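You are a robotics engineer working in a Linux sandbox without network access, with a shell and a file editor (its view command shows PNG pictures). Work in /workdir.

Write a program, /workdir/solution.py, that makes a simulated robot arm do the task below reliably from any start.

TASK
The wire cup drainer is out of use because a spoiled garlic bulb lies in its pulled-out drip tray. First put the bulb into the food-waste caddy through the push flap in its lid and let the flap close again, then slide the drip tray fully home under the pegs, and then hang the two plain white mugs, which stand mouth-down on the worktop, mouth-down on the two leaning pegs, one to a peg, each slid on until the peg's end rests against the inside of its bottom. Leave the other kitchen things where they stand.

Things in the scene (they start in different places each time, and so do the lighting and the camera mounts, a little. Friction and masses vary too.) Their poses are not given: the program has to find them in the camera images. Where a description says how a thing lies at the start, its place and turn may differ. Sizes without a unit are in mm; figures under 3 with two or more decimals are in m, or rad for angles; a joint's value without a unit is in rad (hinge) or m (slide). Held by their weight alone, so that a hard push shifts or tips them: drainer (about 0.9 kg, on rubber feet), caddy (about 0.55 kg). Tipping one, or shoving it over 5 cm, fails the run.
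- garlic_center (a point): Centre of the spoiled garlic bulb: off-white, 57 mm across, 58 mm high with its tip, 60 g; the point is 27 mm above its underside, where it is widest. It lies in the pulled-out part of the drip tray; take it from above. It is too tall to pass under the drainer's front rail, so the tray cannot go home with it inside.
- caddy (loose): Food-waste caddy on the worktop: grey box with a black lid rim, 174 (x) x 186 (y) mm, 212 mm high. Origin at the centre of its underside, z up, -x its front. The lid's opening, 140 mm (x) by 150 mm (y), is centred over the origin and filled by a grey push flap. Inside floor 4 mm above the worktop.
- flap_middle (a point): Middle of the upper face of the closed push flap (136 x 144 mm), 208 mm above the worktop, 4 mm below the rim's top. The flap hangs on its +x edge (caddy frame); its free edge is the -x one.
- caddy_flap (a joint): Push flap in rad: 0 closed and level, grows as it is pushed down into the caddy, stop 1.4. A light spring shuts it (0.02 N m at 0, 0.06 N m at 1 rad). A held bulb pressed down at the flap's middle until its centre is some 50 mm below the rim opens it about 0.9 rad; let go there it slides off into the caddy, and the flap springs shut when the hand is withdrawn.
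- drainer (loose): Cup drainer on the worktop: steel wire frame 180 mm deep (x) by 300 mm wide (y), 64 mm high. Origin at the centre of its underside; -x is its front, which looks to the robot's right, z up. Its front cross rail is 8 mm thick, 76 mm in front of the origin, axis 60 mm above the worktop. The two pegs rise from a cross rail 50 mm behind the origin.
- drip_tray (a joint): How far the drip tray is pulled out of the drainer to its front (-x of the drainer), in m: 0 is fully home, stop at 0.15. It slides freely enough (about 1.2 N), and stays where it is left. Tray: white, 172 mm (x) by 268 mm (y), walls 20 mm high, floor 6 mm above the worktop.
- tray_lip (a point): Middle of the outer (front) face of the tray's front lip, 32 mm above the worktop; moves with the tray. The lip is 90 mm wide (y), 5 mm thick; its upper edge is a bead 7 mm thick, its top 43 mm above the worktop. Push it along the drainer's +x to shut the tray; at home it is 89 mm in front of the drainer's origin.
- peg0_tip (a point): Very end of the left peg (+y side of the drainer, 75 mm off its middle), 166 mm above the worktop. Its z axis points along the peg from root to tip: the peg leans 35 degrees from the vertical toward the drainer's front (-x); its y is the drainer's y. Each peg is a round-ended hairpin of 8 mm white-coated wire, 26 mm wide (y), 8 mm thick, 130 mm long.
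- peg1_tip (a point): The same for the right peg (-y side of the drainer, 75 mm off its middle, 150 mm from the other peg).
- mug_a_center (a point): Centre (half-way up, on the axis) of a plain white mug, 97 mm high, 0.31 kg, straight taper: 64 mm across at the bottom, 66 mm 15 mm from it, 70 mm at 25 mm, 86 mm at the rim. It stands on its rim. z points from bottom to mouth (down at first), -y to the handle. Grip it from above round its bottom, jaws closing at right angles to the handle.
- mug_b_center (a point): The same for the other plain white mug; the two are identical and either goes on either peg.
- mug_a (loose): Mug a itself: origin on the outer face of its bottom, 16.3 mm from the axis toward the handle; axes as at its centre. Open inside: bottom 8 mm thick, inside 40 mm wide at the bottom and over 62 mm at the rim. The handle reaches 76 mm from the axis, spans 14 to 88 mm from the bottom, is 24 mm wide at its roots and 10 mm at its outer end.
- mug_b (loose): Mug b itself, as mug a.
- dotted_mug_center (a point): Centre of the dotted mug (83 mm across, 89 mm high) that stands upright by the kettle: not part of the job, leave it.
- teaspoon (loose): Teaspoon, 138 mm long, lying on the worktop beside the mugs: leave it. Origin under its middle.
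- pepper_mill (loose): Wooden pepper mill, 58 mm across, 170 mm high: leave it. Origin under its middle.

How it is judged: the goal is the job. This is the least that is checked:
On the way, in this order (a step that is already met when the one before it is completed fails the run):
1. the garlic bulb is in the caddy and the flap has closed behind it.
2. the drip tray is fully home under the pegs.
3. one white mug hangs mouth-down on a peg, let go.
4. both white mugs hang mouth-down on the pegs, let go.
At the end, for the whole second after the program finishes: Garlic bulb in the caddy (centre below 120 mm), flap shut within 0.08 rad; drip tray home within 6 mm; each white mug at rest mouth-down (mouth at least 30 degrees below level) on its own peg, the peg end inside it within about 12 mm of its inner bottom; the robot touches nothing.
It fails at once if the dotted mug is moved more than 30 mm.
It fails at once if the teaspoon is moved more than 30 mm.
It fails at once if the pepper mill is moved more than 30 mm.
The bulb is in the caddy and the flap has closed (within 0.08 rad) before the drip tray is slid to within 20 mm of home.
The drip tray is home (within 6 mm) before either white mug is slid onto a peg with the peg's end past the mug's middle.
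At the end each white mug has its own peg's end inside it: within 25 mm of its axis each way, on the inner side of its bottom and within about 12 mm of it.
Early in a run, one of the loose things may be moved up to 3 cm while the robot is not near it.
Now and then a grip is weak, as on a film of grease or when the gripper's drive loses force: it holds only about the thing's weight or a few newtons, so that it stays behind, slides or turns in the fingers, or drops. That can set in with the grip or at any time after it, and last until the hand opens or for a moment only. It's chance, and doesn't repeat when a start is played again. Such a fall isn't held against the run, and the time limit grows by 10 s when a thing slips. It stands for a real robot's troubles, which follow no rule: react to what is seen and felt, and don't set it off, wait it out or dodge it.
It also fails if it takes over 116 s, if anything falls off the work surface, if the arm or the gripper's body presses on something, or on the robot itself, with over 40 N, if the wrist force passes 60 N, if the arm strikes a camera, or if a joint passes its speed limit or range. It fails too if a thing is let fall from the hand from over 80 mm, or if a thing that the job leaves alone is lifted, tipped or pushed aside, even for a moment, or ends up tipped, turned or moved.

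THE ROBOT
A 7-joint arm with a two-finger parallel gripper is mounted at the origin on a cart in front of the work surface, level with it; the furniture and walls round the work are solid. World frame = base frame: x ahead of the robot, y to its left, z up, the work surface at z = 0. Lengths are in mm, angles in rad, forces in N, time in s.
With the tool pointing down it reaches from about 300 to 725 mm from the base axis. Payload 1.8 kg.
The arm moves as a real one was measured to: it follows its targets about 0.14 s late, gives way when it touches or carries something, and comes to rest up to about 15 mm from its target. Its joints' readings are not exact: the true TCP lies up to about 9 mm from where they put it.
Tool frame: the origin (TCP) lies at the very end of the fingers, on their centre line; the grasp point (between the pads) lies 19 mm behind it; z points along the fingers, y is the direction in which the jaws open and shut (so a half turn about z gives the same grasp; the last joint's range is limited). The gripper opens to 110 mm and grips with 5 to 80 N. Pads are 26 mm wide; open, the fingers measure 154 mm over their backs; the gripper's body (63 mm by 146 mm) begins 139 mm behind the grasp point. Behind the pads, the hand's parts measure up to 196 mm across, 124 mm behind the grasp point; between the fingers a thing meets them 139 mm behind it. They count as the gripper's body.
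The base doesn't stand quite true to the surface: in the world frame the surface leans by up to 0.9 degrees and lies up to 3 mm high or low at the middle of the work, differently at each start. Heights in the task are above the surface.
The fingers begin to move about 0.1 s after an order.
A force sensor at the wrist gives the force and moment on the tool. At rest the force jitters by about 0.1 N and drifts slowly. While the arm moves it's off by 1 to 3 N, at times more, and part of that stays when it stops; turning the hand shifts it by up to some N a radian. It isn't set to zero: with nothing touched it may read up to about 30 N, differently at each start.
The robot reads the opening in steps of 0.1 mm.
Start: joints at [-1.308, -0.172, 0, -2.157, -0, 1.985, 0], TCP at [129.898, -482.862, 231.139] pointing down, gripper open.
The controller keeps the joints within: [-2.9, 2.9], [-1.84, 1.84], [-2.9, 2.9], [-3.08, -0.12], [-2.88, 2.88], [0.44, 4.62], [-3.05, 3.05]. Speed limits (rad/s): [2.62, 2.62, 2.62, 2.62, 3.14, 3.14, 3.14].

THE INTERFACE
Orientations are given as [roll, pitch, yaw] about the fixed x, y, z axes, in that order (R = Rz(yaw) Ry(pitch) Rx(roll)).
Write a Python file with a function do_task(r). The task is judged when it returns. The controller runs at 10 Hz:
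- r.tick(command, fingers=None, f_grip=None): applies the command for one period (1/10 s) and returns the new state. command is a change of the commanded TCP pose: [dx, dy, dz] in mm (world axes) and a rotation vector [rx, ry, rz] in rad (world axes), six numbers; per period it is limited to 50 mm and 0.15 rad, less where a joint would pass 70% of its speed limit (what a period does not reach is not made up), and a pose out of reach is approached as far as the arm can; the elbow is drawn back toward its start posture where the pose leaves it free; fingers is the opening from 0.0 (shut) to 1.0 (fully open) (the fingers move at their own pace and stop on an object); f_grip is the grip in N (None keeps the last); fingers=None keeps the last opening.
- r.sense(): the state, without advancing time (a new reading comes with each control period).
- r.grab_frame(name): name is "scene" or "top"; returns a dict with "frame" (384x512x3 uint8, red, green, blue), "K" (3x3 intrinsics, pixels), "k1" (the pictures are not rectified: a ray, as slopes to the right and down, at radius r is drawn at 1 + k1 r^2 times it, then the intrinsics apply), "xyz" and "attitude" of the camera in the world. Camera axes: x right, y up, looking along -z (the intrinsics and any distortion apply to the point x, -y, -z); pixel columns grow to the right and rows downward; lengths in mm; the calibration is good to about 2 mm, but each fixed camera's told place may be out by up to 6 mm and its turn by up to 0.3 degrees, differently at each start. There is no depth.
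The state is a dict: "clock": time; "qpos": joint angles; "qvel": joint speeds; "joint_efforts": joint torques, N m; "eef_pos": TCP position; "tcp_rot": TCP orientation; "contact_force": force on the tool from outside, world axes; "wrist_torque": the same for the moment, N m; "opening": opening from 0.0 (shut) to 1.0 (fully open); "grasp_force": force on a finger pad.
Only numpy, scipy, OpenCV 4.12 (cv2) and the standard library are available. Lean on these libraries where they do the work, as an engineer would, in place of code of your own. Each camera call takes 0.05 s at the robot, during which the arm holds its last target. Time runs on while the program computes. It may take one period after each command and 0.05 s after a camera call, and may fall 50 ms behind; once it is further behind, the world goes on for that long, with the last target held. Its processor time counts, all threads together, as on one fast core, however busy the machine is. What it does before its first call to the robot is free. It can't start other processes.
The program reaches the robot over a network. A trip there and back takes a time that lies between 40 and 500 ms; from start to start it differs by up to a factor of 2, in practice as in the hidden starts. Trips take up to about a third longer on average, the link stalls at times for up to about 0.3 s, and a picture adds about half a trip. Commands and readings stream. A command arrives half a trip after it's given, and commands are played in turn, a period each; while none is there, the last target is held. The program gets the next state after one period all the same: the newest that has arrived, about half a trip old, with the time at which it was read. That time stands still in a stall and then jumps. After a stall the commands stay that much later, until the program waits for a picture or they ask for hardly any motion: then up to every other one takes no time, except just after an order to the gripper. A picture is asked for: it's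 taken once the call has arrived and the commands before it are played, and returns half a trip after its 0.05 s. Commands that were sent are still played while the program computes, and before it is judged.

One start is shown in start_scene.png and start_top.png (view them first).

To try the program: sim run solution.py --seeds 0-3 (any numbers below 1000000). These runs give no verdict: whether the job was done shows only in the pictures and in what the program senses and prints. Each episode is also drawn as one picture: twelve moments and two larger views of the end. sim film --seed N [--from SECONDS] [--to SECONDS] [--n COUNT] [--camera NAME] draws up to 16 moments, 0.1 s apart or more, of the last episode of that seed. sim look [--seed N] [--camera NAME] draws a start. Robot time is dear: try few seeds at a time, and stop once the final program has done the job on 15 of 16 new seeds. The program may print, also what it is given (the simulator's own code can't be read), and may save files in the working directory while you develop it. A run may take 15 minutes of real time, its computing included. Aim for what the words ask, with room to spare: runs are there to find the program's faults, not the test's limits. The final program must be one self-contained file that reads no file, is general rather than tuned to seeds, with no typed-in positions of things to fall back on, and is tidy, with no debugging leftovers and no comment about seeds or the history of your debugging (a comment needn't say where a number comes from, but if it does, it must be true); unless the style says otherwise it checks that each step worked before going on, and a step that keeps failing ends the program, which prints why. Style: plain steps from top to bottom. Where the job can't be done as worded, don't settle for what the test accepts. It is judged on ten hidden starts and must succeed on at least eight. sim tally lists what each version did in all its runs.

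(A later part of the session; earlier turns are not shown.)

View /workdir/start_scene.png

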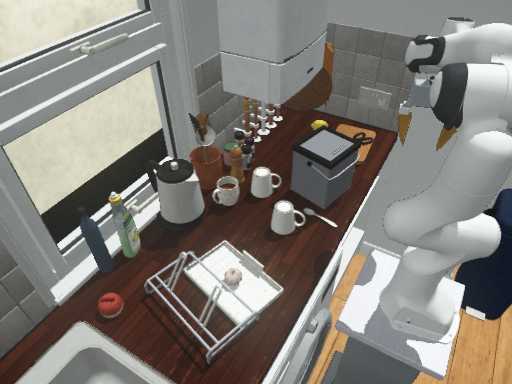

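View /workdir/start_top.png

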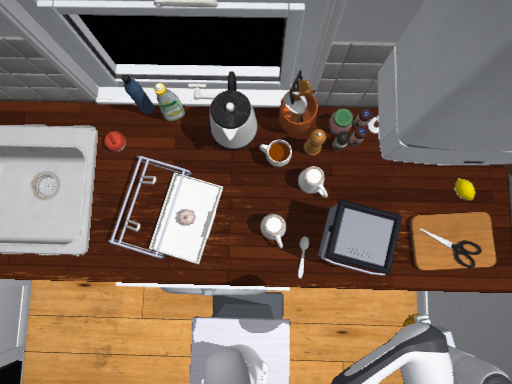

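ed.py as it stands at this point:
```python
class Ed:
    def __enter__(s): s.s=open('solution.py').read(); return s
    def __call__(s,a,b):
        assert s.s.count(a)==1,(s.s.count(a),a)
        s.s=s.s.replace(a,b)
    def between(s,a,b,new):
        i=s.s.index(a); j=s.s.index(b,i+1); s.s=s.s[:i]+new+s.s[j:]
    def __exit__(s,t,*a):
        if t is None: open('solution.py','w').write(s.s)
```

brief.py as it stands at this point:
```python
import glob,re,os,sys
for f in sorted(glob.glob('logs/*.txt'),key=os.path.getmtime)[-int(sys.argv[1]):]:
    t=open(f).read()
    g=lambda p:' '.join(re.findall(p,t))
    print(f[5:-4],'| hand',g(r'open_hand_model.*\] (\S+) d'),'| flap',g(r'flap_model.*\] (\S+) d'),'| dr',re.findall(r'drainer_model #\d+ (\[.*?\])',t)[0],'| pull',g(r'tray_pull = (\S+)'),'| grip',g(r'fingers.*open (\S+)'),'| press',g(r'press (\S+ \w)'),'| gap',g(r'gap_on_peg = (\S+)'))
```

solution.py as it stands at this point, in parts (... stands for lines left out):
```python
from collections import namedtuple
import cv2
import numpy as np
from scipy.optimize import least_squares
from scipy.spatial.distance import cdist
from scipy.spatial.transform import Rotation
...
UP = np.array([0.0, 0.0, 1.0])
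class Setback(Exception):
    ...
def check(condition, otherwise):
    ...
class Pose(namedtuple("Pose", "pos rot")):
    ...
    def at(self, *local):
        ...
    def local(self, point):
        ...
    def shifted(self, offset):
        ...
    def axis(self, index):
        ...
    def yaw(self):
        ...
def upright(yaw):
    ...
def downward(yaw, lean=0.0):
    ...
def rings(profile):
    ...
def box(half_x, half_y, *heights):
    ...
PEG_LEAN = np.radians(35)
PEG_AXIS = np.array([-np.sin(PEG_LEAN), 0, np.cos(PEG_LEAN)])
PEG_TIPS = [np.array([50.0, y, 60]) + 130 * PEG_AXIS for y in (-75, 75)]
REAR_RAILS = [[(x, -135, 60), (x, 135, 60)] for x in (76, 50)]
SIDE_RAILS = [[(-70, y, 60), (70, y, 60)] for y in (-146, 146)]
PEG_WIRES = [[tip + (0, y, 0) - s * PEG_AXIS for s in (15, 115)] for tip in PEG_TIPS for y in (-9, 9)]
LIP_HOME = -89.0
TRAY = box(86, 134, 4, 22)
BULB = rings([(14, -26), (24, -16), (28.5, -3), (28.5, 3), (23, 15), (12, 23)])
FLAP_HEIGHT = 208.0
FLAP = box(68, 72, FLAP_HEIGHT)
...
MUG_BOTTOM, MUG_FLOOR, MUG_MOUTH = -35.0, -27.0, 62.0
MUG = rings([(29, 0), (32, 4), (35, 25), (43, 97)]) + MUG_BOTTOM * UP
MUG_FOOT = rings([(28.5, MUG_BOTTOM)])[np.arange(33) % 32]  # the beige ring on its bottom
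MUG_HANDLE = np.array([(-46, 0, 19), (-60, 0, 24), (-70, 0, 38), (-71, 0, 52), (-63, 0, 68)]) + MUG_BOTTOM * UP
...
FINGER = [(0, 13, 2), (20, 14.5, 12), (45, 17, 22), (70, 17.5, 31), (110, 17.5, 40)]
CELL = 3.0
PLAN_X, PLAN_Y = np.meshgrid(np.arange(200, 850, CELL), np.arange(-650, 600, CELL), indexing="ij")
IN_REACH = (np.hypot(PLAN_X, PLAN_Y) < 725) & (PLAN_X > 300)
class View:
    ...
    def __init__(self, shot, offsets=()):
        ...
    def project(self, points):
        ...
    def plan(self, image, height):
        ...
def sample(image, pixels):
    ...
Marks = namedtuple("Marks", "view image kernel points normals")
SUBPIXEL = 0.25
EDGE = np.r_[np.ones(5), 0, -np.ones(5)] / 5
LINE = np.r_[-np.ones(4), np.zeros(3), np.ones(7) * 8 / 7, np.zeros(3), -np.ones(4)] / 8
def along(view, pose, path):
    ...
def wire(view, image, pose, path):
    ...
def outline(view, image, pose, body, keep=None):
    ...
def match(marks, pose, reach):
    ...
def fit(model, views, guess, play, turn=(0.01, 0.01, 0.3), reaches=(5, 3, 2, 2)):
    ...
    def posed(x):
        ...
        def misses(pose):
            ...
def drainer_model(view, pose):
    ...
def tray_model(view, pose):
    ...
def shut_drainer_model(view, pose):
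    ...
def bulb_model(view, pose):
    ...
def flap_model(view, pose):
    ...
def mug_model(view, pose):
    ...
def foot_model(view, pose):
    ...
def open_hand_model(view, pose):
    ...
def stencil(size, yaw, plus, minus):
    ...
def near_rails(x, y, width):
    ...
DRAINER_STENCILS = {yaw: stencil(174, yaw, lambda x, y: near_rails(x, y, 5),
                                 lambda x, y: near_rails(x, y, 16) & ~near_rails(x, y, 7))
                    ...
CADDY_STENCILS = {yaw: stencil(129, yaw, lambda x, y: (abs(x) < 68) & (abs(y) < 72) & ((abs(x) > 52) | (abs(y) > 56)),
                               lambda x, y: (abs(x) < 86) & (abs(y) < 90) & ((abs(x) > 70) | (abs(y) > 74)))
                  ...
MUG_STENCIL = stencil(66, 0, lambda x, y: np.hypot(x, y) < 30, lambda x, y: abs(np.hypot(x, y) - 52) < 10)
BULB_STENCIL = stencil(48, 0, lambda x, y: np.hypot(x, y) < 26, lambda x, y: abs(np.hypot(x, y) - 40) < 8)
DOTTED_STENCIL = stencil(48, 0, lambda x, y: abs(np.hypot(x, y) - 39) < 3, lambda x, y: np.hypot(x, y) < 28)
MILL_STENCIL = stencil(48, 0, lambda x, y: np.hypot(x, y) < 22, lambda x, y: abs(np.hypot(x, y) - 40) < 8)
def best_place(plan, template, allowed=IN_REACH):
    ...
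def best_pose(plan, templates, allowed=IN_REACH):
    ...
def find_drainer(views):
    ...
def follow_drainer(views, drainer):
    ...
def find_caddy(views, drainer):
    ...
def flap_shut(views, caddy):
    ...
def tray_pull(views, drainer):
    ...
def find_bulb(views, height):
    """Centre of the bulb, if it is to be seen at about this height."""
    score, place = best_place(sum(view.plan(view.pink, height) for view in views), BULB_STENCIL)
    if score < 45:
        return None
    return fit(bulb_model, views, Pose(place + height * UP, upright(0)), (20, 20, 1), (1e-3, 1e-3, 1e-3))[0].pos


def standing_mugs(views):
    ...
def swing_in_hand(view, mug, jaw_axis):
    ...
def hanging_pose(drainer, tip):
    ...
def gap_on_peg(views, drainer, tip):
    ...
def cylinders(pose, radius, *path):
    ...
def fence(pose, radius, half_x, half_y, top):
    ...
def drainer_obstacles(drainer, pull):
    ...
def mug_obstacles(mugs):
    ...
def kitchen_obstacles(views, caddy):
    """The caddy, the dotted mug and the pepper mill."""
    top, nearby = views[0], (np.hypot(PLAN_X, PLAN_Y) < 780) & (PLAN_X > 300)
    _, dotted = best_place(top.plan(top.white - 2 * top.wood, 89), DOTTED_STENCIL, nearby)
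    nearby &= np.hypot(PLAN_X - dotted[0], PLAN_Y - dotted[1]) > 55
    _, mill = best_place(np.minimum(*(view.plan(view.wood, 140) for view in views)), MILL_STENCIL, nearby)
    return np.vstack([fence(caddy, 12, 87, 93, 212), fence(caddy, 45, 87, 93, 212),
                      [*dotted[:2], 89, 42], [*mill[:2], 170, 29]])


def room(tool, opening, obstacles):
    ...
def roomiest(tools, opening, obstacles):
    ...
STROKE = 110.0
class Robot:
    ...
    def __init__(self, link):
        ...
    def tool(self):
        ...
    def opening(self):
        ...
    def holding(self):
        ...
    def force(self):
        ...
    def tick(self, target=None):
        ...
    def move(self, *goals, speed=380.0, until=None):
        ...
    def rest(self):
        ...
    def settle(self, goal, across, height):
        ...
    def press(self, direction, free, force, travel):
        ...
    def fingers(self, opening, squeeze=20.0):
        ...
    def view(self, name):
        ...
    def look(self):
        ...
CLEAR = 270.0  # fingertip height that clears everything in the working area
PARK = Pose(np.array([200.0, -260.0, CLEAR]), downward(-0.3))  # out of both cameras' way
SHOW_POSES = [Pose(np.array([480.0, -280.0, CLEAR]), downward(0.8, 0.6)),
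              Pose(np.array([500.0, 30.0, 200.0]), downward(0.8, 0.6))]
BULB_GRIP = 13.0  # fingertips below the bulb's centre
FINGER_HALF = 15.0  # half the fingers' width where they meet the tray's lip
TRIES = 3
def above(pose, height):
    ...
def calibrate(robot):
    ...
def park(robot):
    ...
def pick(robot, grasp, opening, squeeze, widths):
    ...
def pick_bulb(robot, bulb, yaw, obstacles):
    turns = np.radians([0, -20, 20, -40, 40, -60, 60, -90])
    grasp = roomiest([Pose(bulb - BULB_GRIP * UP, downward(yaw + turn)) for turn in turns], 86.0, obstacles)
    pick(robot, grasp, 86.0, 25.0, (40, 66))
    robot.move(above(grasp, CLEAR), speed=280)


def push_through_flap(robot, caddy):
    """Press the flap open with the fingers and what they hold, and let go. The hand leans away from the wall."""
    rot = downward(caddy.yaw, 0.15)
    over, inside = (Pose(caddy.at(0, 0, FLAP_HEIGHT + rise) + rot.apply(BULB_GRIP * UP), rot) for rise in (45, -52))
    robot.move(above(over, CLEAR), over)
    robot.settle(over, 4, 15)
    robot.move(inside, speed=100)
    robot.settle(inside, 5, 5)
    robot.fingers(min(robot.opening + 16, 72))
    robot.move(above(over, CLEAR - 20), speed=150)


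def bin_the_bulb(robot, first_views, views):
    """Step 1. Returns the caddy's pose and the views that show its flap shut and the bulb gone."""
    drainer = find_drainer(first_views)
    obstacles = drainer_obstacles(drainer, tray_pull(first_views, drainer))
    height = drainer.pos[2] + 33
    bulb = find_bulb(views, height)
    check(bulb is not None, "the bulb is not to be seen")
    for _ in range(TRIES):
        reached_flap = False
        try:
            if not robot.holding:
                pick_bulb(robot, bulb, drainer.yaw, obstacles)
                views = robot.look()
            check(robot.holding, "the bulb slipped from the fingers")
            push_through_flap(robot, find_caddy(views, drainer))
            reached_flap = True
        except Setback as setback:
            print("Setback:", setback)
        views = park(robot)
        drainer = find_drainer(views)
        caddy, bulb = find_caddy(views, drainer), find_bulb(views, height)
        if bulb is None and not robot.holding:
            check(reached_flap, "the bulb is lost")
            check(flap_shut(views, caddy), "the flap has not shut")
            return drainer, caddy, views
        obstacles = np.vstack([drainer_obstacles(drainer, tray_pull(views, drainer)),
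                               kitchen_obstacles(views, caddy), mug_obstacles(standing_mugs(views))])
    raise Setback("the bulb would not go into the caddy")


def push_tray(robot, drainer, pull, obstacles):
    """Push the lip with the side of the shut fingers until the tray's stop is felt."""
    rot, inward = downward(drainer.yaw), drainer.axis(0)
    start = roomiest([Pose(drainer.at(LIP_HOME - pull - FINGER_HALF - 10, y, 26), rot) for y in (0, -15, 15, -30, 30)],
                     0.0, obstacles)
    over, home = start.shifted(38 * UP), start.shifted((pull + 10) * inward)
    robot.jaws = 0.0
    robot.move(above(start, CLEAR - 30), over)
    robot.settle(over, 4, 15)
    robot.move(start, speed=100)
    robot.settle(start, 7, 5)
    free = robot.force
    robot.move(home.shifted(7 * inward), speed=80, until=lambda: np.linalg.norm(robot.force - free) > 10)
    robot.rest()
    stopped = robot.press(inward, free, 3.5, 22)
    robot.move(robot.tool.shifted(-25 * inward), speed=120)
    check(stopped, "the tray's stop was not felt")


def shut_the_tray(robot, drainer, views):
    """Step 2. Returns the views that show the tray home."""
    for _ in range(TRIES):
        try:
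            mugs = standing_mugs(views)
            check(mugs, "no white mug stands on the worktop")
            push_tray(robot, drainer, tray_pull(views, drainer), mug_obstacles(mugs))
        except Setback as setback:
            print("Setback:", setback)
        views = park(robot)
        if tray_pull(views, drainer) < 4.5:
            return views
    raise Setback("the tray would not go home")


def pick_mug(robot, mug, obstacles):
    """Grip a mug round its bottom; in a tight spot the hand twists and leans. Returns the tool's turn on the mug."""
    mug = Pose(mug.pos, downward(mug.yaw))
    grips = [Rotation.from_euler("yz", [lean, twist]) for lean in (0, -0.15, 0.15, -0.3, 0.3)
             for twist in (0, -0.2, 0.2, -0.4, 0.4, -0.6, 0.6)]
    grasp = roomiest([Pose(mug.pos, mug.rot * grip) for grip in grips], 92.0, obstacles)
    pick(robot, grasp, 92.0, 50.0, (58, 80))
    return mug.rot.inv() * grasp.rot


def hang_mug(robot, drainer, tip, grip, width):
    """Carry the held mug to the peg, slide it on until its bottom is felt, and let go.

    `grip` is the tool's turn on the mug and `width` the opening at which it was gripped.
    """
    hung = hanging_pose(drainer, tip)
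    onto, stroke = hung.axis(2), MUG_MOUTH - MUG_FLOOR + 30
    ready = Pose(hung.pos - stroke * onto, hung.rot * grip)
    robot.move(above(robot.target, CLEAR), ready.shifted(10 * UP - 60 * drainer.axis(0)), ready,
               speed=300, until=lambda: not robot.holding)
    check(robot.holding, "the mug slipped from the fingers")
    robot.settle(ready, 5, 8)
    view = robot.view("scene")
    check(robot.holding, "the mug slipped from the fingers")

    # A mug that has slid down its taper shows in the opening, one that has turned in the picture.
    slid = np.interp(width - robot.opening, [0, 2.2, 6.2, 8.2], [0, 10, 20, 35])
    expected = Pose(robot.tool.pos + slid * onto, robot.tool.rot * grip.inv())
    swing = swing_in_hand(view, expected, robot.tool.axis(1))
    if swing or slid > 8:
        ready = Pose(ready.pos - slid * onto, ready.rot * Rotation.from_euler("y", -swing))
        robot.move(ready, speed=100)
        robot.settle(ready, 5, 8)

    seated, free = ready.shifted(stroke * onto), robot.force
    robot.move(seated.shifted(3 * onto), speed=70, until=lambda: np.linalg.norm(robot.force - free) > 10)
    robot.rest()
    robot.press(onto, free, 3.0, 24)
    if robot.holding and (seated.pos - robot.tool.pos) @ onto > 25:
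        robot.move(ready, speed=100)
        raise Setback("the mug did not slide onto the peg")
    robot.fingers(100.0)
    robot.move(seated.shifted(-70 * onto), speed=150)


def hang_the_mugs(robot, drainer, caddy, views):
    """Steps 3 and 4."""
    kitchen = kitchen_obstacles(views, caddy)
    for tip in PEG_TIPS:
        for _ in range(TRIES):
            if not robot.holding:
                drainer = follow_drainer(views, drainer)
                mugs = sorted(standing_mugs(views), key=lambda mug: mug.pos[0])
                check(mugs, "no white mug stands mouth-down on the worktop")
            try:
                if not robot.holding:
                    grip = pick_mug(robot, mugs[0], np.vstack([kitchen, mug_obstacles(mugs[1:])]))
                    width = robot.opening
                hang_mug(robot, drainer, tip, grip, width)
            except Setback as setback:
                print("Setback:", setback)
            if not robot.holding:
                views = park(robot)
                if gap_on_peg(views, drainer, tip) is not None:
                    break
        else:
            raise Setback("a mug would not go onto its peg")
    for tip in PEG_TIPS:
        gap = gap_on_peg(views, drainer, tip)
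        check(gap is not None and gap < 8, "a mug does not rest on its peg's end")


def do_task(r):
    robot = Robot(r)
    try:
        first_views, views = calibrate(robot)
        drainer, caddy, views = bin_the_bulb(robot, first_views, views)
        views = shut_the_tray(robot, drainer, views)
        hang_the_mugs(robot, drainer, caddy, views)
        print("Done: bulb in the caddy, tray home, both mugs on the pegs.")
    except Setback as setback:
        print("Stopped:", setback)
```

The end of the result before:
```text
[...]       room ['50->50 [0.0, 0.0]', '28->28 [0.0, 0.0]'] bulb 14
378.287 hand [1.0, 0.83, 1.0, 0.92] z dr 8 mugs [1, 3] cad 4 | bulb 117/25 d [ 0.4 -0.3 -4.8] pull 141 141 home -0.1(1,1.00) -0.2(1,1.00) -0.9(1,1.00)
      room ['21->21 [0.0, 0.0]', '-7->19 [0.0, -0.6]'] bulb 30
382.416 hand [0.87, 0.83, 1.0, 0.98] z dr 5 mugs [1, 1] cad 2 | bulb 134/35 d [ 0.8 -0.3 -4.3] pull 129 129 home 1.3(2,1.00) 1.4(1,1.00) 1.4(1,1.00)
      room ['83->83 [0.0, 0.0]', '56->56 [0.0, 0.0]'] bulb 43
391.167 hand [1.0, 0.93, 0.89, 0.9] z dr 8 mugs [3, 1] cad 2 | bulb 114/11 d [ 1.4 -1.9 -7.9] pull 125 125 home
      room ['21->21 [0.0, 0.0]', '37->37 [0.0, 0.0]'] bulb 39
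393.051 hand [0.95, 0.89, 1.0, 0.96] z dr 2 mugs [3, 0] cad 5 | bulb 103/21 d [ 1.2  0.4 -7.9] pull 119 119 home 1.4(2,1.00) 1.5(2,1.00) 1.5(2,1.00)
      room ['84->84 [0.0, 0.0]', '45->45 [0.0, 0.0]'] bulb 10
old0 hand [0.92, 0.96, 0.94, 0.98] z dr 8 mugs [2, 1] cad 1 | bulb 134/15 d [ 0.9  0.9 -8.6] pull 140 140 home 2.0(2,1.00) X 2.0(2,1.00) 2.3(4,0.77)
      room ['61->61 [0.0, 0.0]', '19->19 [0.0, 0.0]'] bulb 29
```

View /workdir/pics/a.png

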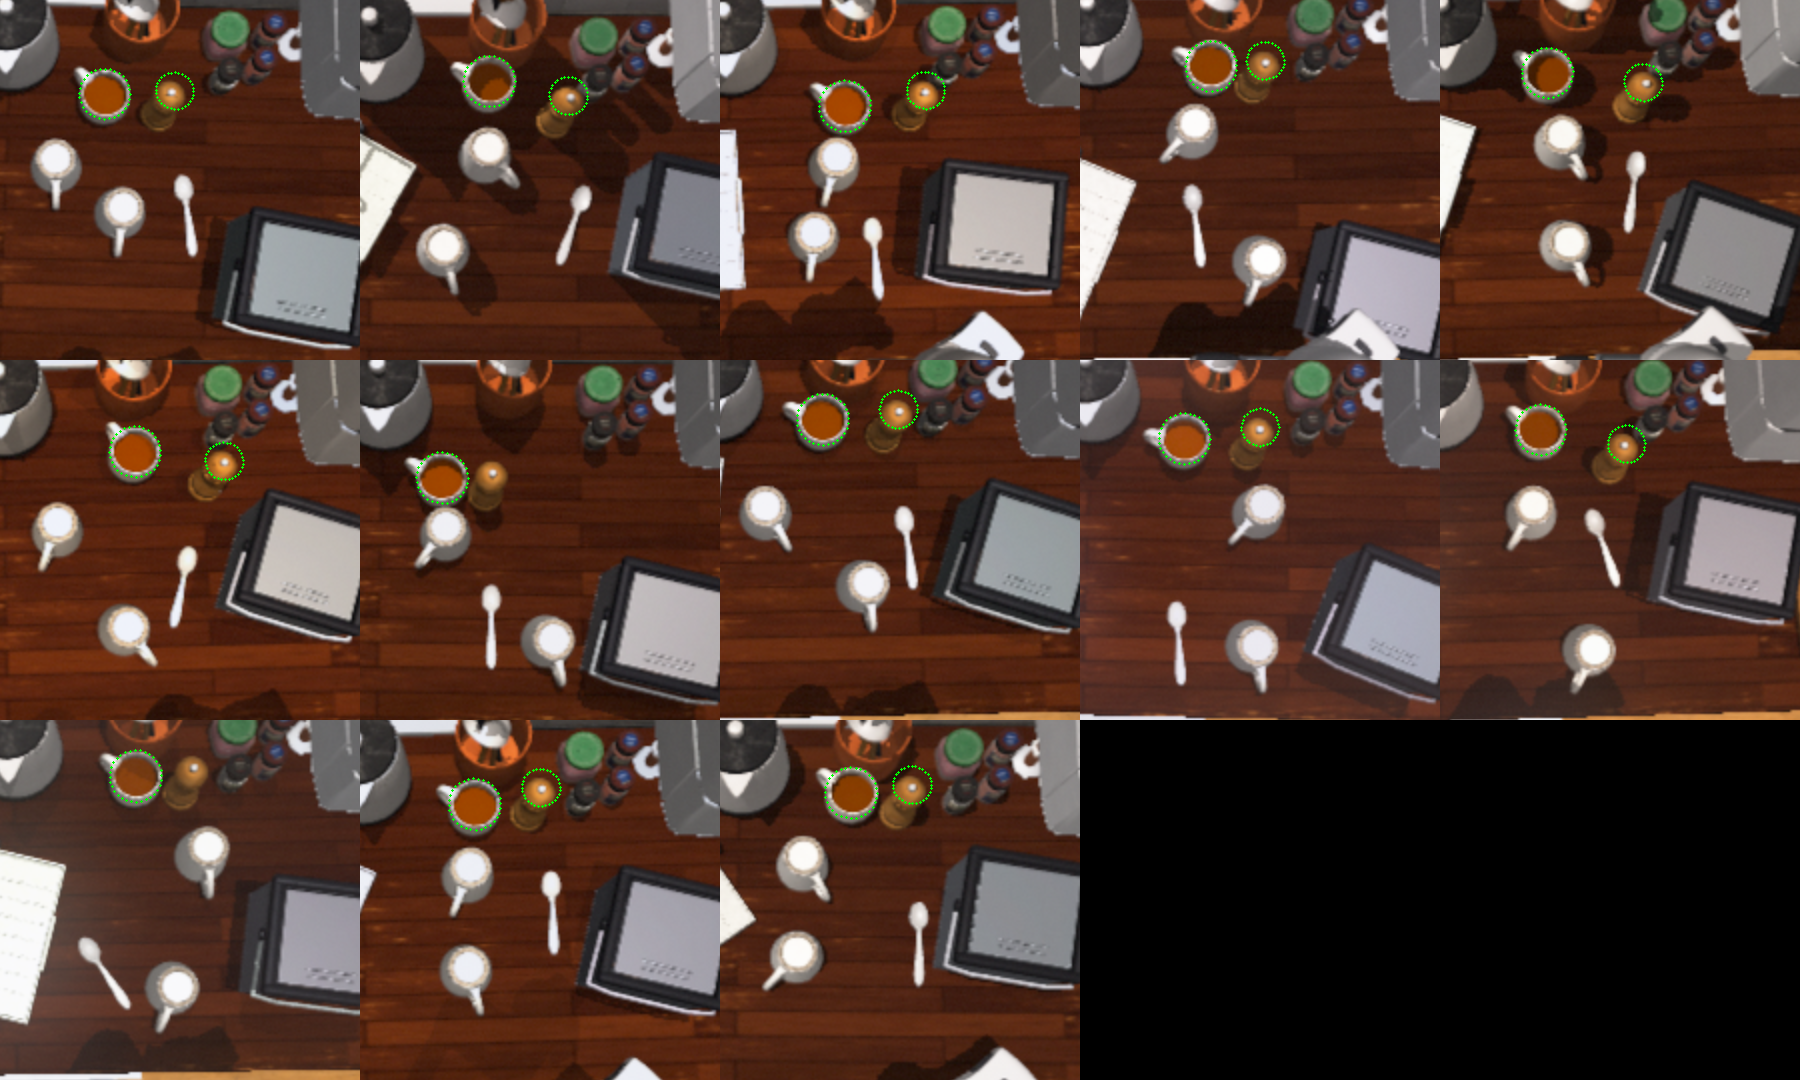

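```bash
cd /workdir; python3 - <<'E'
from ed import Ed
with Ed() as e:
    e.between('    top, nearby = views[0]','    return np.vstack([fence(caddy','''    top, nearby = views[0], (np.hypot(PLAN_X, PLAN_Y) < 780) & (PLAN_X > 300) & (PLAN_Y > caddy.pos[1])
    _, dotted = best_place(top.plan(top.white - 2 * top.wood, 89), DOTTED_STENCIL, nearby)
    nearby &= np.hypot(PLAN_X - dotted[0], PLAN_Y - dotted[1]) > 55
    wooden = sum(np.minimum(*(view.plan(view.wood, height) for view in views)) for height in (110, 145))
    _, mill = best_place(wooden, MILL_STENCIL, nearby)
''')
    e("if score < 45:","if score < 52:")
    e.between("def push_through_flap","def push_tray",'''def flap_pose(caddy, rise):
    """The hand with the held bulb's centre `rise` above the flap's middle. It leans away from the wall."""
    rot = downward(caddy.yaw, 0.15)
    return Pose(caddy.at(0, 0, FLAP_HEIGHT + rise) + rot.apply(BULB_GRIP * UP), rot)


def press_flap(robot, caddy):
    """From above the flap, press it open and let go. Returns whether the bulb was still in the hand by then."""
    robot.settle(flap_pose(caddy, 45), 4, 15)
    robot.move(flap_pose(caddy, -52), speed=100)
    robot.settle(flap_pose(caddy, -52), 5, 5)
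    delivered = robot.holding
    robot.fingers(min(robot.opening + 16, 72))
    robot.move(flap_pose(caddy, 55), speed=150)
    return delivered


def bin_the_bulb(robot, first_views, views):
    """Step 1. Returns the drainer, the caddy and the latest views."""
    drainer = find_drainer(first_views)
    obstacles = drainer_obstacles(drainer, tray_pull(first_views, drainer))
    height = drainer.pos[2] + 28
    bulb = find_bulb(views, height)
    check(bulb is not None, "the bulb is not to be seen")
    for _ in range(TRIES):
        over_caddy = delivered = False
        try:
            if not robot.holding:
                pick_bulb(robot, bulb, drainer.yaw, obstacles)
                views = robot.look()
            caddy = find_caddy(views, drainer)
            over = flap_pose(caddy, 45)
            lost = robot.move(above(over, CLEAR), over, until=lambda: not robot.holding)
            over_caddy = not lost or np.linalg.norm((over.pos - robot.tool.pos)[:2]) < 120
            check(not lost, "the bulb slipped from the fingers")
            delivered = press_flap(robot, caddy)
        except Setback as setback:
            print("Setback:", setback)
        views = park(robot)
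        drainer = find_drainer(views)
        bulb = None if delivered else find_bulb(views, height)
        if bulb is None and not robot.holding:
            check(over_caddy, "the bulb has dropped and is not to be seen")
            return drainer, caddy, views
        obstacles = np.vstack([drainer_obstacles(drainer, tray_pull(views, drainer)), mug_obstacles(standing_mugs(views)),
                               kitchen_obstacles(views, find_caddy(views, drainer))])
    raise Setback("the bulb would not go into the caddy")


def let_flap_shut(robot, caddy, views):
    """If the bulb jams the flap, press the flap open again so that it falls. Returns views of the shut flap."""
    for _ in range(TRIES):
        if flap_shut(views, caddy):
            return views
        print("Setback: the flap has not shut")
        robot.jaws = 0.0
        robot.move(above(flap_pose(caddy, 45), CLEAR), flap_pose(caddy, 45))
        press_flap(robot, caddy)
        views = park(robot)
    check(flap_shut(views, caddy), "the flap would not shut")
    return views


''')
    e("        views = shut_the_tray(","        views = let_flap_shut(robot, caddy, views)\n        views = shut_the_tray(")
    e("    return mug.rot.inv() * grasp.rot","    robot.move(grasp.shifted(95 * UP), speed=150)\n    return mug.rot.inv() * grasp.rot, width")
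    e("(58, 80))\n","(58, 80))\n    width = robot.opening\n")
    e('''    """Grip a mug round its bottom; in a tight spot the hand twists and leans. Returns the tool's turn on the mug."""''',
      '''    """Grip a mug round its bottom and lift it clear; in a tight spot the hand twists and leans.

    Returns the tool's turn on the mug and the opening at which it was gripped.
    """''')
    e('''and let go.

    `grip` is the tool's turn on the mug and `width` the opening at which it was gripped.
    """''','''and let go."""''')
    e('''                    grip = pick_mug(robot, mugs[0], np.vstack([kitchen, mug_obstacles(mugs[1:])]))
                    width = robot.opening
''','''                    grip, width = pick_mug(robot, mugs[0], np.vstack([kitchen, mug_obstacles(mugs[1:])]))
''')
    e('''            mugs = standing_mugs(views)
            check(mugs, "no white mug stands on the worktop")
            push_tray(robot, drainer, tray_pull(views, drainer), mug_obstacles(mugs))''','''            push_tray(robot, drainer, tray_pull(views, drainer), mug_obstacles(standing_mugs(views)))''')
    e("robot.move(robot.tool.shifted(-25 * inward), speed=120)","robot.move(robot.target.shifted(-40 * inward - robot.trim), speed=150)")
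E
sed -i 's/push_through_flap/press_flap/' tail.py; python3 replay.py >/dev/null; mkdir -p logs/old; cp logs/*.pkl logs/old/; rm logs/*.txt; for s in 3 6 9 13; do :; done; cat solution.py tail.py > dev.py;  sim run dev.py --seeds 3,6,9,13 | grep -v drawn; python3 brief.py 4; grep -e roomiest -e swing_in logs/*.txt
```

View /workdir/pics/a.png

```text
seed 3: ran (77.33 s, 0.88 s of it while the program computed)
  peaks (forces smoothed over 0.04 s; joint_speed as a share of its limit): {'wrist_N': 5.31, 'joint_speed': 0.45}
  printed:
    Done: bulb in the caddy, tray home, both mugs on the pegs.
    log 357.996 t 75.9 []
seed 6: ran (80.03 s, 0.86 s of it while the program computed)
  peaks (forces smoothed over 0.04 s; joint_speed as a share of its limit): {'wrist_N': 5.1, 'joint_speed': 0.43}
  printed:
    Done: bulb in the caddy, tray home, both mugs on the pegs.
    log 378.287 t 78.5 []
seed 9: ran (81.93 s, 1.16 s of it while the program computed)
  peaks (forces smoothed over 0.04 s; joint_speed as a share of its limit): {'wrist_N': 5.65, 'joint_speed': 0.39}
  printed:
    Done: bulb in the caddy, tray home, both mugs on the pegs.
    log 367.163 t 80.4 []
seed 13: ran (75.63 s, 1.03 s of it while the program computed)
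  peaks (forces smoothed over 0.04 s; joint_speed as a share of its limit): {'wrist_N': 5.34, 'joint_speed': 0.47}
  printed:
    Done: bulb in the caddy, tray home, both mugs on the pegs.
    log 391.167 t 74.1 []
4 run
357.996 | hand 1.00 0.98 0.97 0.92 | flap 1.00 0.97 | dr [507.2 212.5 2.4 yaw 67 tilt 1] | pull 116.57 116.58 0.85 | grip 52.9 68.8 68.7 100.0 69.3 100.0 | press 1.2s T 1.1s T 1.9s T | gap -4.22 -2.46 -4.15 -2.46
391.167 | hand 1.00 0.93 0.89 0.90 | flap 0.99 0.99 | dr [527.2 200.5 8.0 yaw 75 tilt 1] | pull 124.96 125.01 -0.74 | grip 52.4 68.4 67.8 100.0 69.1 100.0 | press 1.1s T 1.8s T 1.8s T | gap -1.82 -3.39 -1.43 -3.39
378.287 | hand 1.00 0.83 1.00 0.90 | flap 0.72 1.00 | dr [466.0 365.0 7.8 yaw 88 tilt 0] | pull 141.09 141.04 -0.35 | grip 51.6 67.6 68.6 100.0 69.6 100.0 | press 1.3s T 1.8s T 1.5s T | gap -1.58 -1.99 -1.75 -1.99
367.163 | hand 0.92 0.98 0.79 1.00 | flap 1.00 1.00 | dr [506.5 369.5 -0.7 yaw 81 tilt 1] | pull 131.49 131.44 -0.63 | grip 53.9 69.9 69.1 100.0 69.1 100.0 | press 1.8s T 1.5s T 1.7s T | gap -1.39 -0.15 -1.47 -0.15
logs/357.996.txt:   7.5   roomiest = [475.9 85.2 16.9 yaw 67 tilt 0]
logs/357.996.txt:  23.2   roomiest = [415.6 1.3 31.0 yaw 67 tilt 0]
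logs/357.996.txt:  35.1   roomiest = [415.1 -230.7 58.0 yaw 14 tilt 17]
logs/357.996.txt:  46.3   swing_in_hand = 0.00
logs/357.996.txt:  55.0   roomiest = [634.3 -122.8 61.9 yaw -47 tilt 0]
logs/357.996.txt:  66.7   swing_in_hand = 0.00
logs/367.163.txt:   7.6   roomiest = [524.3 234.6 14.2 yaw 81 tilt 0]
logs/367.163.txt:  24.2   roomiest = [470.1 127.3 29.7 yaw 81 tilt 0]
logs/367.163.txt:  38.0   roomiest = [395.3 -237.4 63.3 yaw 50 tilt 9]
logs/367.163.txt:  49.5   swing_in_hand = 0.00
logs/367.163.txt:  59.4   roomiest = [573.3 -65.2 60.8 yaw -28 tilt 0]
logs/367.163.txt:  71.0   swing_in_hand = 0.00
logs/378.287.txt:   7.6   roomiest = [423.0 239.5 22.4 yaw 88 tilt 0]
logs/378.287.txt:  24.5   roomiest = [458.8 110.2 35.3 yaw 88 tilt 0]
logs/378.287.txt:  37.7   roomiest = [379.5 -235.1 65.4 yaw 46 tilt 0]
logs/378.287.txt:  48.4   swing_in_hand = 0.00
logs/378.287.txt:  58.2   roomiest = [603.6 -244.3 63.2 yaw -42 tilt 0]
logs/378.287.txt:  69.7   swing_in_hand = 0.00
logs/391.167.txt:   7.5   roomiest = [482.7 71.1 22.9 yaw 75 tilt 0]
logs/391.167.txt:  23.6   roomiest = [467.1 -31.0 31.4 yaw 75 tilt 0]
logs/391.167.txt:  36.1   roomiest = [397.6 -211.2 65.4 yaw -22 tilt 0]
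logs/391.167.txt:  46.2   swing_in_hand = 0.00
logs/391.167.txt:  55.0   roomiest = [616.0 -267.6 63.1 yaw 5 tilt 0]
logs/391.167.txt:  65.2   swing_in_hand = 0.00
```

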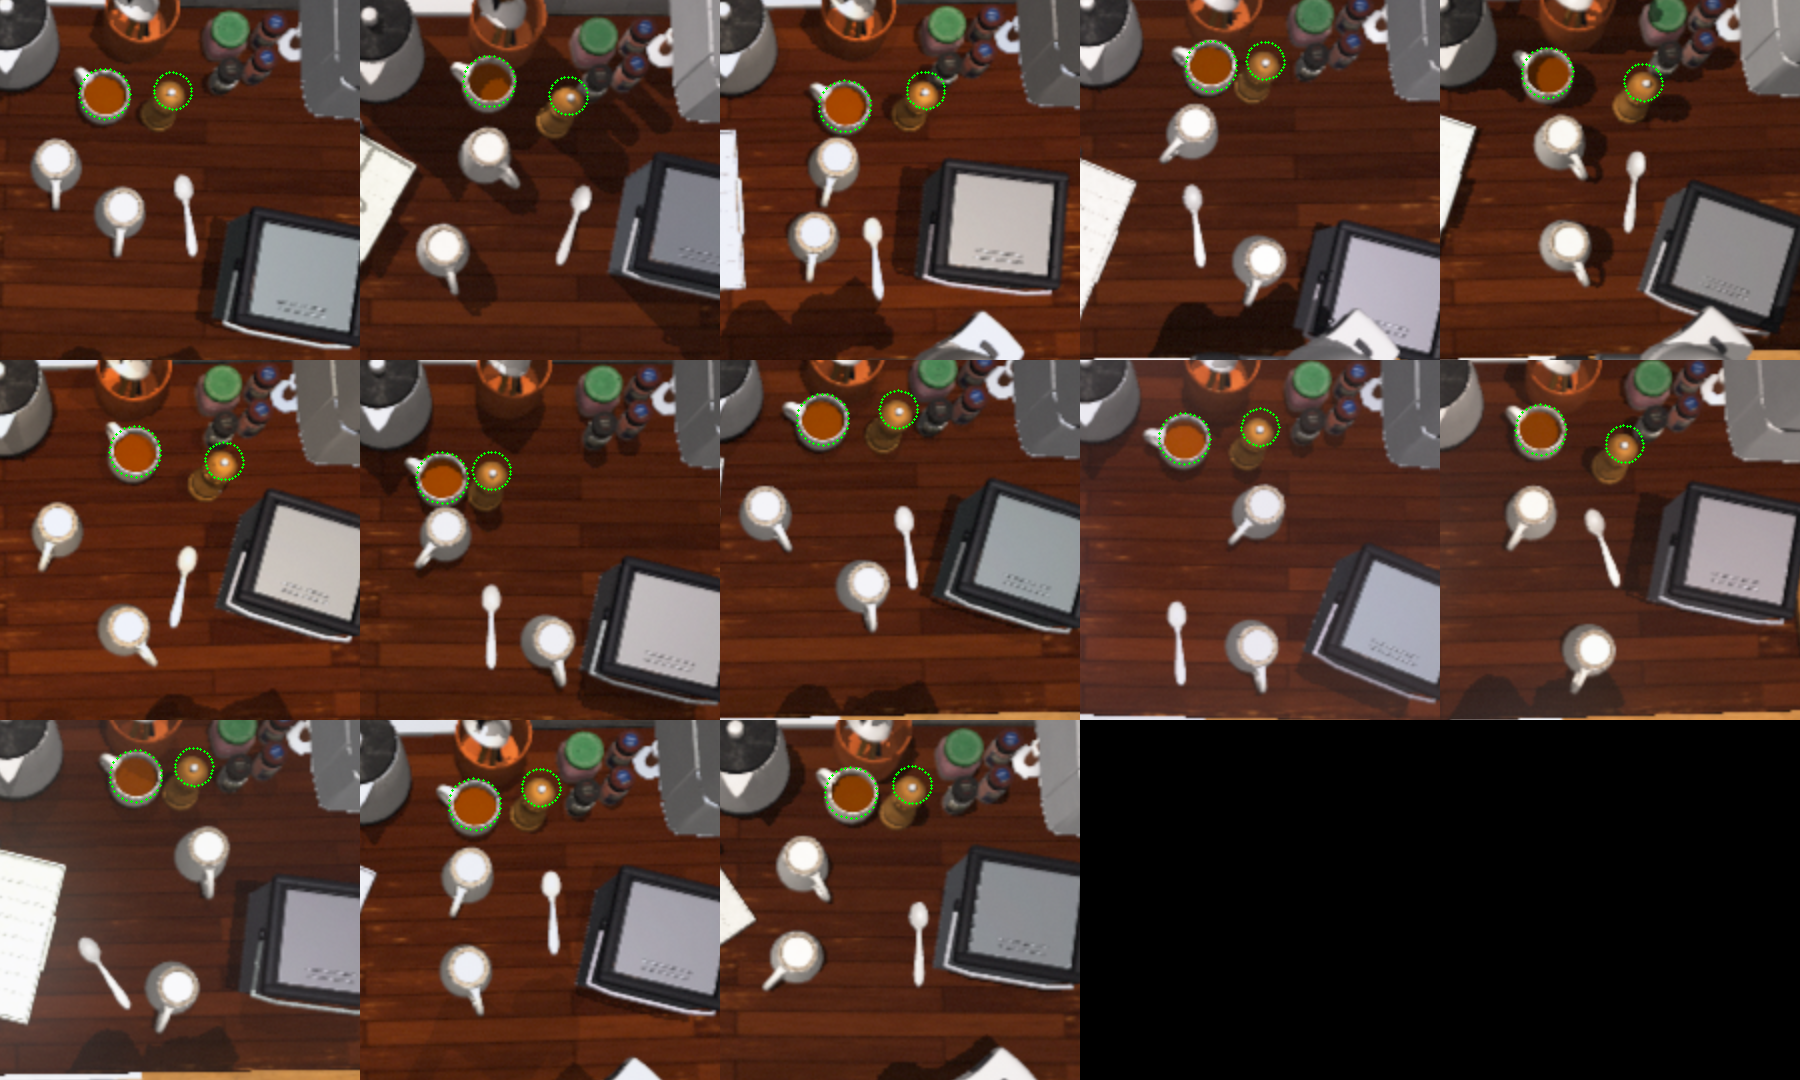

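```bash
cd /workdir; python3 - <<'E'
from ed import Ed
with Ed() as e:
    e("(0.002, 0.002, 0.1), (4, 3, 2))[1]","(0.002, 0.002, 0.1), (7, 4, 2, 2))[1]")
    e("def hang_the_mugs(robot, drainer, caddy, views):","def hang_the_mugs(robot, drainer, views):")
    e("    kitchen = kitchen_obstacles(views, caddy)","    kitchen = kitchen_obstacles(views, find_caddy(views, drainer))")
    e("hang_the_mugs(robot, drainer, caddy, views)","hang_the_mugs(robot, drainer, views)")
E
cat > inj.py <<'E'

_PLAN={'382.416':{1:(28,'open'),3:(1,'open')},      # bulb mid-carry; mug stays behind
       '347.363':{1:(1,'open'),3:(8,'weak'),4:(8,'weak')},   # bulb stays behind; mugs held weakly
       '344.946':{1:(37,'open'),3:(22,'open'),2:(22,'open')},
       '393.051':{2:(6,'open')}}
_st=dict(n=0,k=None)
_t0=_Link.tick
def _tick(s,c,f=None,g=None):
    plan=_PLAN.get('%.3f'%abs(_LOG['shots'][0]['xyz'][0]),{}) if _LOG['shots'] else {}
    x=s.r.sense()
    if f==0 and _st['k'] is None and x['grasp_force']>10 and x['opening']>.3: _st.update(n=_st['n']+1,k=0,o=x['opening'])
    if f>0: _st['k']=None
    if _st['k'] is not None:
        _st['k']+=1
        if _st['n'] in plan:
            k0,how=plan[_st['n']]
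            if _st['k']==k0: _ev(f"INJECT {how} {x['eef_pos'].round()}")
            if how=='open' and k0<=_st['k']<k0+(8 if k0<3 else 3): f=_st['o']+.1
            if how=='weak' and k0<=_st['k']<k0+30: g=5.0
    return _t0(s,c,f,g)
_Link.tick=_tick
E
rm logs/*.txt; cat solution.py tail.py inj.py > dev_inj.py; sim run dev_inj.py --seeds 4,10,11,12; python3 brief.py 4; grep -e INJ -e swing_in -e ' ! ' -e find_bulb logs/*.txt
```

```text
seed 4: ran (85.5 s, 1.24 s of it while the program computed)
  peaks (forces smoothed over 0.04 s; joint_speed as a share of its limit): {'wrist_N': 5.71, 'joint_speed': 0.44}
  printed:
    Setback: the mug slipped from the fingers
    Done: bulb in the caddy, tray home, both mugs on the pegs.
    log 393.051 t 84.0 ['  42.0 ! hang_mug: the mug slipped from the fingers']
seed 10: ran (91.33 s, 1.88 s of it while the program computed)
  peaks (forces smoothed over 0.04 s; joint_speed as a share of its limit): {'wrist_N': 4.78, 'joint_speed': 0.62}
  printed:
    Setback: the bulb slipped from the fingers
    Setback: the mug slipped from the fingers
    Done: bulb in the caddy, tray home, both mugs on the pegs.
    log 382.416 t 89.8 ['  50.0 ! hang_mug: the mug slipped from the fingers']
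seed 11: ran (86.4 s, 1.55 s of it while the program computed)
  peaks (forces smoothed over 0.04 s; joint_speed as a share of its limit): {'wrist_N': 5.05, 'joint_speed': 0.4}
  printed:
    Setback: the bulb slipped from the fingers
    Done: bulb in the caddy, tray home, both mugs on the pegs.
    log 347.363 t 84.9 []
seed 12: ran (61.23 s, 1.3 s of it while the program computed)
  peaks (forces smoothed over 0.04 s; joint_speed as a share of its limit): {'wrist_N': 5.36, 'joint_speed': 0.43}
  printed:
    Setback: the mug slipped from the fingers
    Setback: the mug slipped from the fingers
    Stopped: no white mug stands mouth-down on the worktop
    log 344.946 t 59.7 ['  45.7 ! hang_mug: the mug slipped from the fingers', '  56.6 ! hang_mug: the mug slipped from the fingers']
seed 4 drawn, picture: /workdir/pics/film_34_4.png
seed 10 drawn, picture: /workdir/pics/film_34_10.png
seed 11 drawn, picture: /workdir/pics/film_34_11.png
seed 12 drawn, picture: /workdir/pics/film_34_12.png
4 run
344.946 | hand 0.97 0.98 0.83 0.88 | flap 0.99 0.99 0.99 | dr [586.3 312.9 2.7 yaw 77 tilt 1] | pull 114.58 114.54 -0.03 | grip 53.5 16.4 68.0 68.6 | press 1.8s T | gap None None
393.051 | hand 0.95 0.89 0.97 0.84 | flap 0.99 0.99 0.99 | dr [597.3 265.3 2.9 yaw 65 tilt 1] | pull 119.28 119.29 1.29 | grip 51.7 67.7 68.8 68.7 100.0 70.3 100.0 | press 1.3s T 1.3s T 2.1s T | gap None -1.75 -1.05 -1.94 -1.05
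382.416 | hand 0.87 0.83 1.00 0.96 | flap 0.76 1.00 0.84 1.00 1.00 | dr [612.3 296.2 9.0 yaw 39 tilt 1] | pull 128.22 128.22 128.28 1.15 | grip 53.6 49.9 65.9 68.4 68.2 100.0 69.1 100.0 | press 1.2s T 1.6s T 1.8s T | gap None -2.41 -2.21 -2.34 -2.21
347.363 | hand 0.87 0.89 0.93 0.85 | flap 1.00 1.00 1.00 1.00 1.00 | dr [590.9 217.6 0.1 yaw 61 tilt 0] | pull 117.64 117.63 117.63 0.57 | grip 53.3 53.5 69.4 67.9 100.0 69.2 100.0 | press 1.5s T 0.1s T 1.5s T | gap -0.52 -1.17 -1.01 -1.17
logs/344.946.txt:   7.8   find_bulb = [630.5 162.3  29.8]
logs/344.946.txt:  17.1 INJECT open [ 431. -334.  266.]
logs/344.946.txt:  24.3   find_bulb = None
logs/344.946.txt:  44.8 INJECT open [ 523. -130.  258.]
logs/344.946.txt:  45.7 ! hang_mug: the mug slipped from the fingers
logs/344.946.txt:  55.7 INJECT open [598. -42. 249.]
logs/344.946.txt:  56.6 ! hang_mug: the mug slipped from the fingers
logs/347.363.txt:   7.9   find_bulb = [564.5  89.4  27.8]
logs/347.363.txt:  12.2 INJECT open [564.  88.  11.]
logs/347.363.txt:  17.5   find_bulb = [564.   89.7  27.8]
logs/347.363.txt:  53.6 INJECT weak [470. -69.  61.]
logs/347.363.txt:  58.9   swing_in_hand = 0.00
logs/347.363.txt:  71.5 INJECT weak [ 626. -141.   61.]
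logs/347.363.txt:  76.1   swing_in_hand = 0.00
logs/382.416.txt:   7.2   find_bulb = [484.6 217.1  36.5]
logs/382.416.txt:  15.3 INJECT open [503. -55. 266.]
logs/382.416.txt:  18.3   find_bulb = [ 379.  -328.7   37.2]
logs/382.416.txt:  48.6 INJECT open [ 369. -204.   64.]
logs/382.416.txt:  50.0 ! hang_mug: the mug slipped from the fingers
logs/382.416.txt:  61.4   swing_in_hand = 0.00
logs/382.416.txt:  80.5   swing_in_hand = 0.00
logs/393.051.txt:   7.7   find_bulb = [607.6 119.   30.2]
logs/393.051.txt:  41.1 INJECT open [ 467. -122.   64.]
logs/393.051.txt:  42.0 ! hang_mug: the mug slipped from the fingers
logs/393.051.txt:  54.3   swing_in_hand = 0.00
logs/393.051.txt:  74.7   swing_in_hand = 0.00
```

```bash
cd /workdir; python3 - <<'E'
import pickle,cv2,numpy as np
L=pickle.load(open('logs/344.946.pkl','rb'));S=L['shots'];print([(s['name'],round(s['t'])) for s in S])
M=pickle.load(open('logs/382.416.pkl','rb'))['shots']
f=lambda s:cv2.resize(s['frame'][60:330,60:470,::-1],None,fx=2,fy=2,interpolation=cv2.INTER_CUBIC)
cv2.imwrite('pics/a.png',np.vstack([np.hstack([f(a),f(b)]) for a,b in ((S[-4],S[-3]),(S[-2],S[-1]),(M[6],M[7]))]))
E
sed -n '/INJECT weak/,/> park/p' logs/347.363.txt | cut -c1-140
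```

View /workdir/pics/a.png

```text
[('top', 4), ('scene', 4), ('top', 7), ('scene', 7), ('top', 14), ('scene', 14), ('top', 23), ('scene', 24), ('top', 37), ('scene', 38), ('top', 48), ('scene', 48), ('top', 59), ('scene', 59)]
  53.6 INJECT weak [470. -69.  61.]
  54.1 > hang_mug
  58.3   settle 2.1s err [-2.3  0.7 -3.1] open 67.7 F [-3.7  2.6 -5.5]
  58.9     fit mug_model #14 [627.1 124.7 248.5 yaw 60 tilt 29] 0.47 d=[ 0.6  0.9 -0.9]
  58.9     fit mug_model #14 [627.9 125.4 248.6 yaw 62 tilt 18] 0.40 d=[ 1.4  1.6 -0.8]
  58.9     fit mug_model #14 [626.8 124.9 247.2 yaw 60 tilt 33] 0.51 d=[ 0.3  1.1 -2.2]
  58.9     fit mug_model #14 [628.3 126.1 248.8 yaw 63 tilt 3] 0.31 d=[ 1.8  2.3 -0.6]
  58.9     fit mug_model #14 [624.1 121.0 247.8 yaw 61 tilt 47] 0.32 d=[-2.4 -2.8 -1.6]
  58.9   swing_in_hand = 0.00
  61.5   press 0.1s True tool [653.1 169.0 143.1 yaw 60 tilt 25] dF [-1.8 -0.8  2.7] open 67.7 F [-5.1  1.5 -2.9]
  62.3   fingers 0.8s None tool [655.6 171.9 145.0 yaw 61 tilt 26] open 100.0 F [-3.6  2.4 -2.3]
  63.0 > park
  71.5 INJECT weak [ 626. -141.   61.]
  71.8 > hang_mug
  75.7   settle 1.8s err [ 0.1 -3.6 -0.8] open 69.1 F [-3.6  2.3 -5.5]
  76.1     fit mug_model #17 [493.0 199.7 253.2 yaw 59 tilt 30] 0.55 d=[ 0.5 -0.2  4.8]
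  76.1     fit mug_model #17 [493.0 199.6 251.5 yaw 60 tilt 16] 0.34 d=[ 0.5 -0.2  3.1]
  76.1     fit mug_model #17 [493.2 199.9 252.8 yaw 58 tilt 32] 0.59 d=[0.8 0.  4.4]
  76.1     fit mug_model #17 [492.0 198.5 250.0 yaw 62 tilt 3] 0.31 d=[-0.5 -1.3  1.6]
  76.1     fit mug_model #17 [491.5 197.2 252.0 yaw 59 tilt 44] 0.33 d=[-0.9 -2.6  3.6]
  76.1   swing_in_hand = 0.00
  80.2   press 1.5s True tool [520.2 246.4 137.2 yaw 60 tilt 26] dF [-1.4 -1.4  2.4] open 69.1 F [-5.   1.  -2.6]
  81.1   fingers 1.0s None tool [522.9 249.8 136.6 yaw 61 tilt 26] open 100.0 F [-3.8  2.3 -2.4]
  81.9 > park
```

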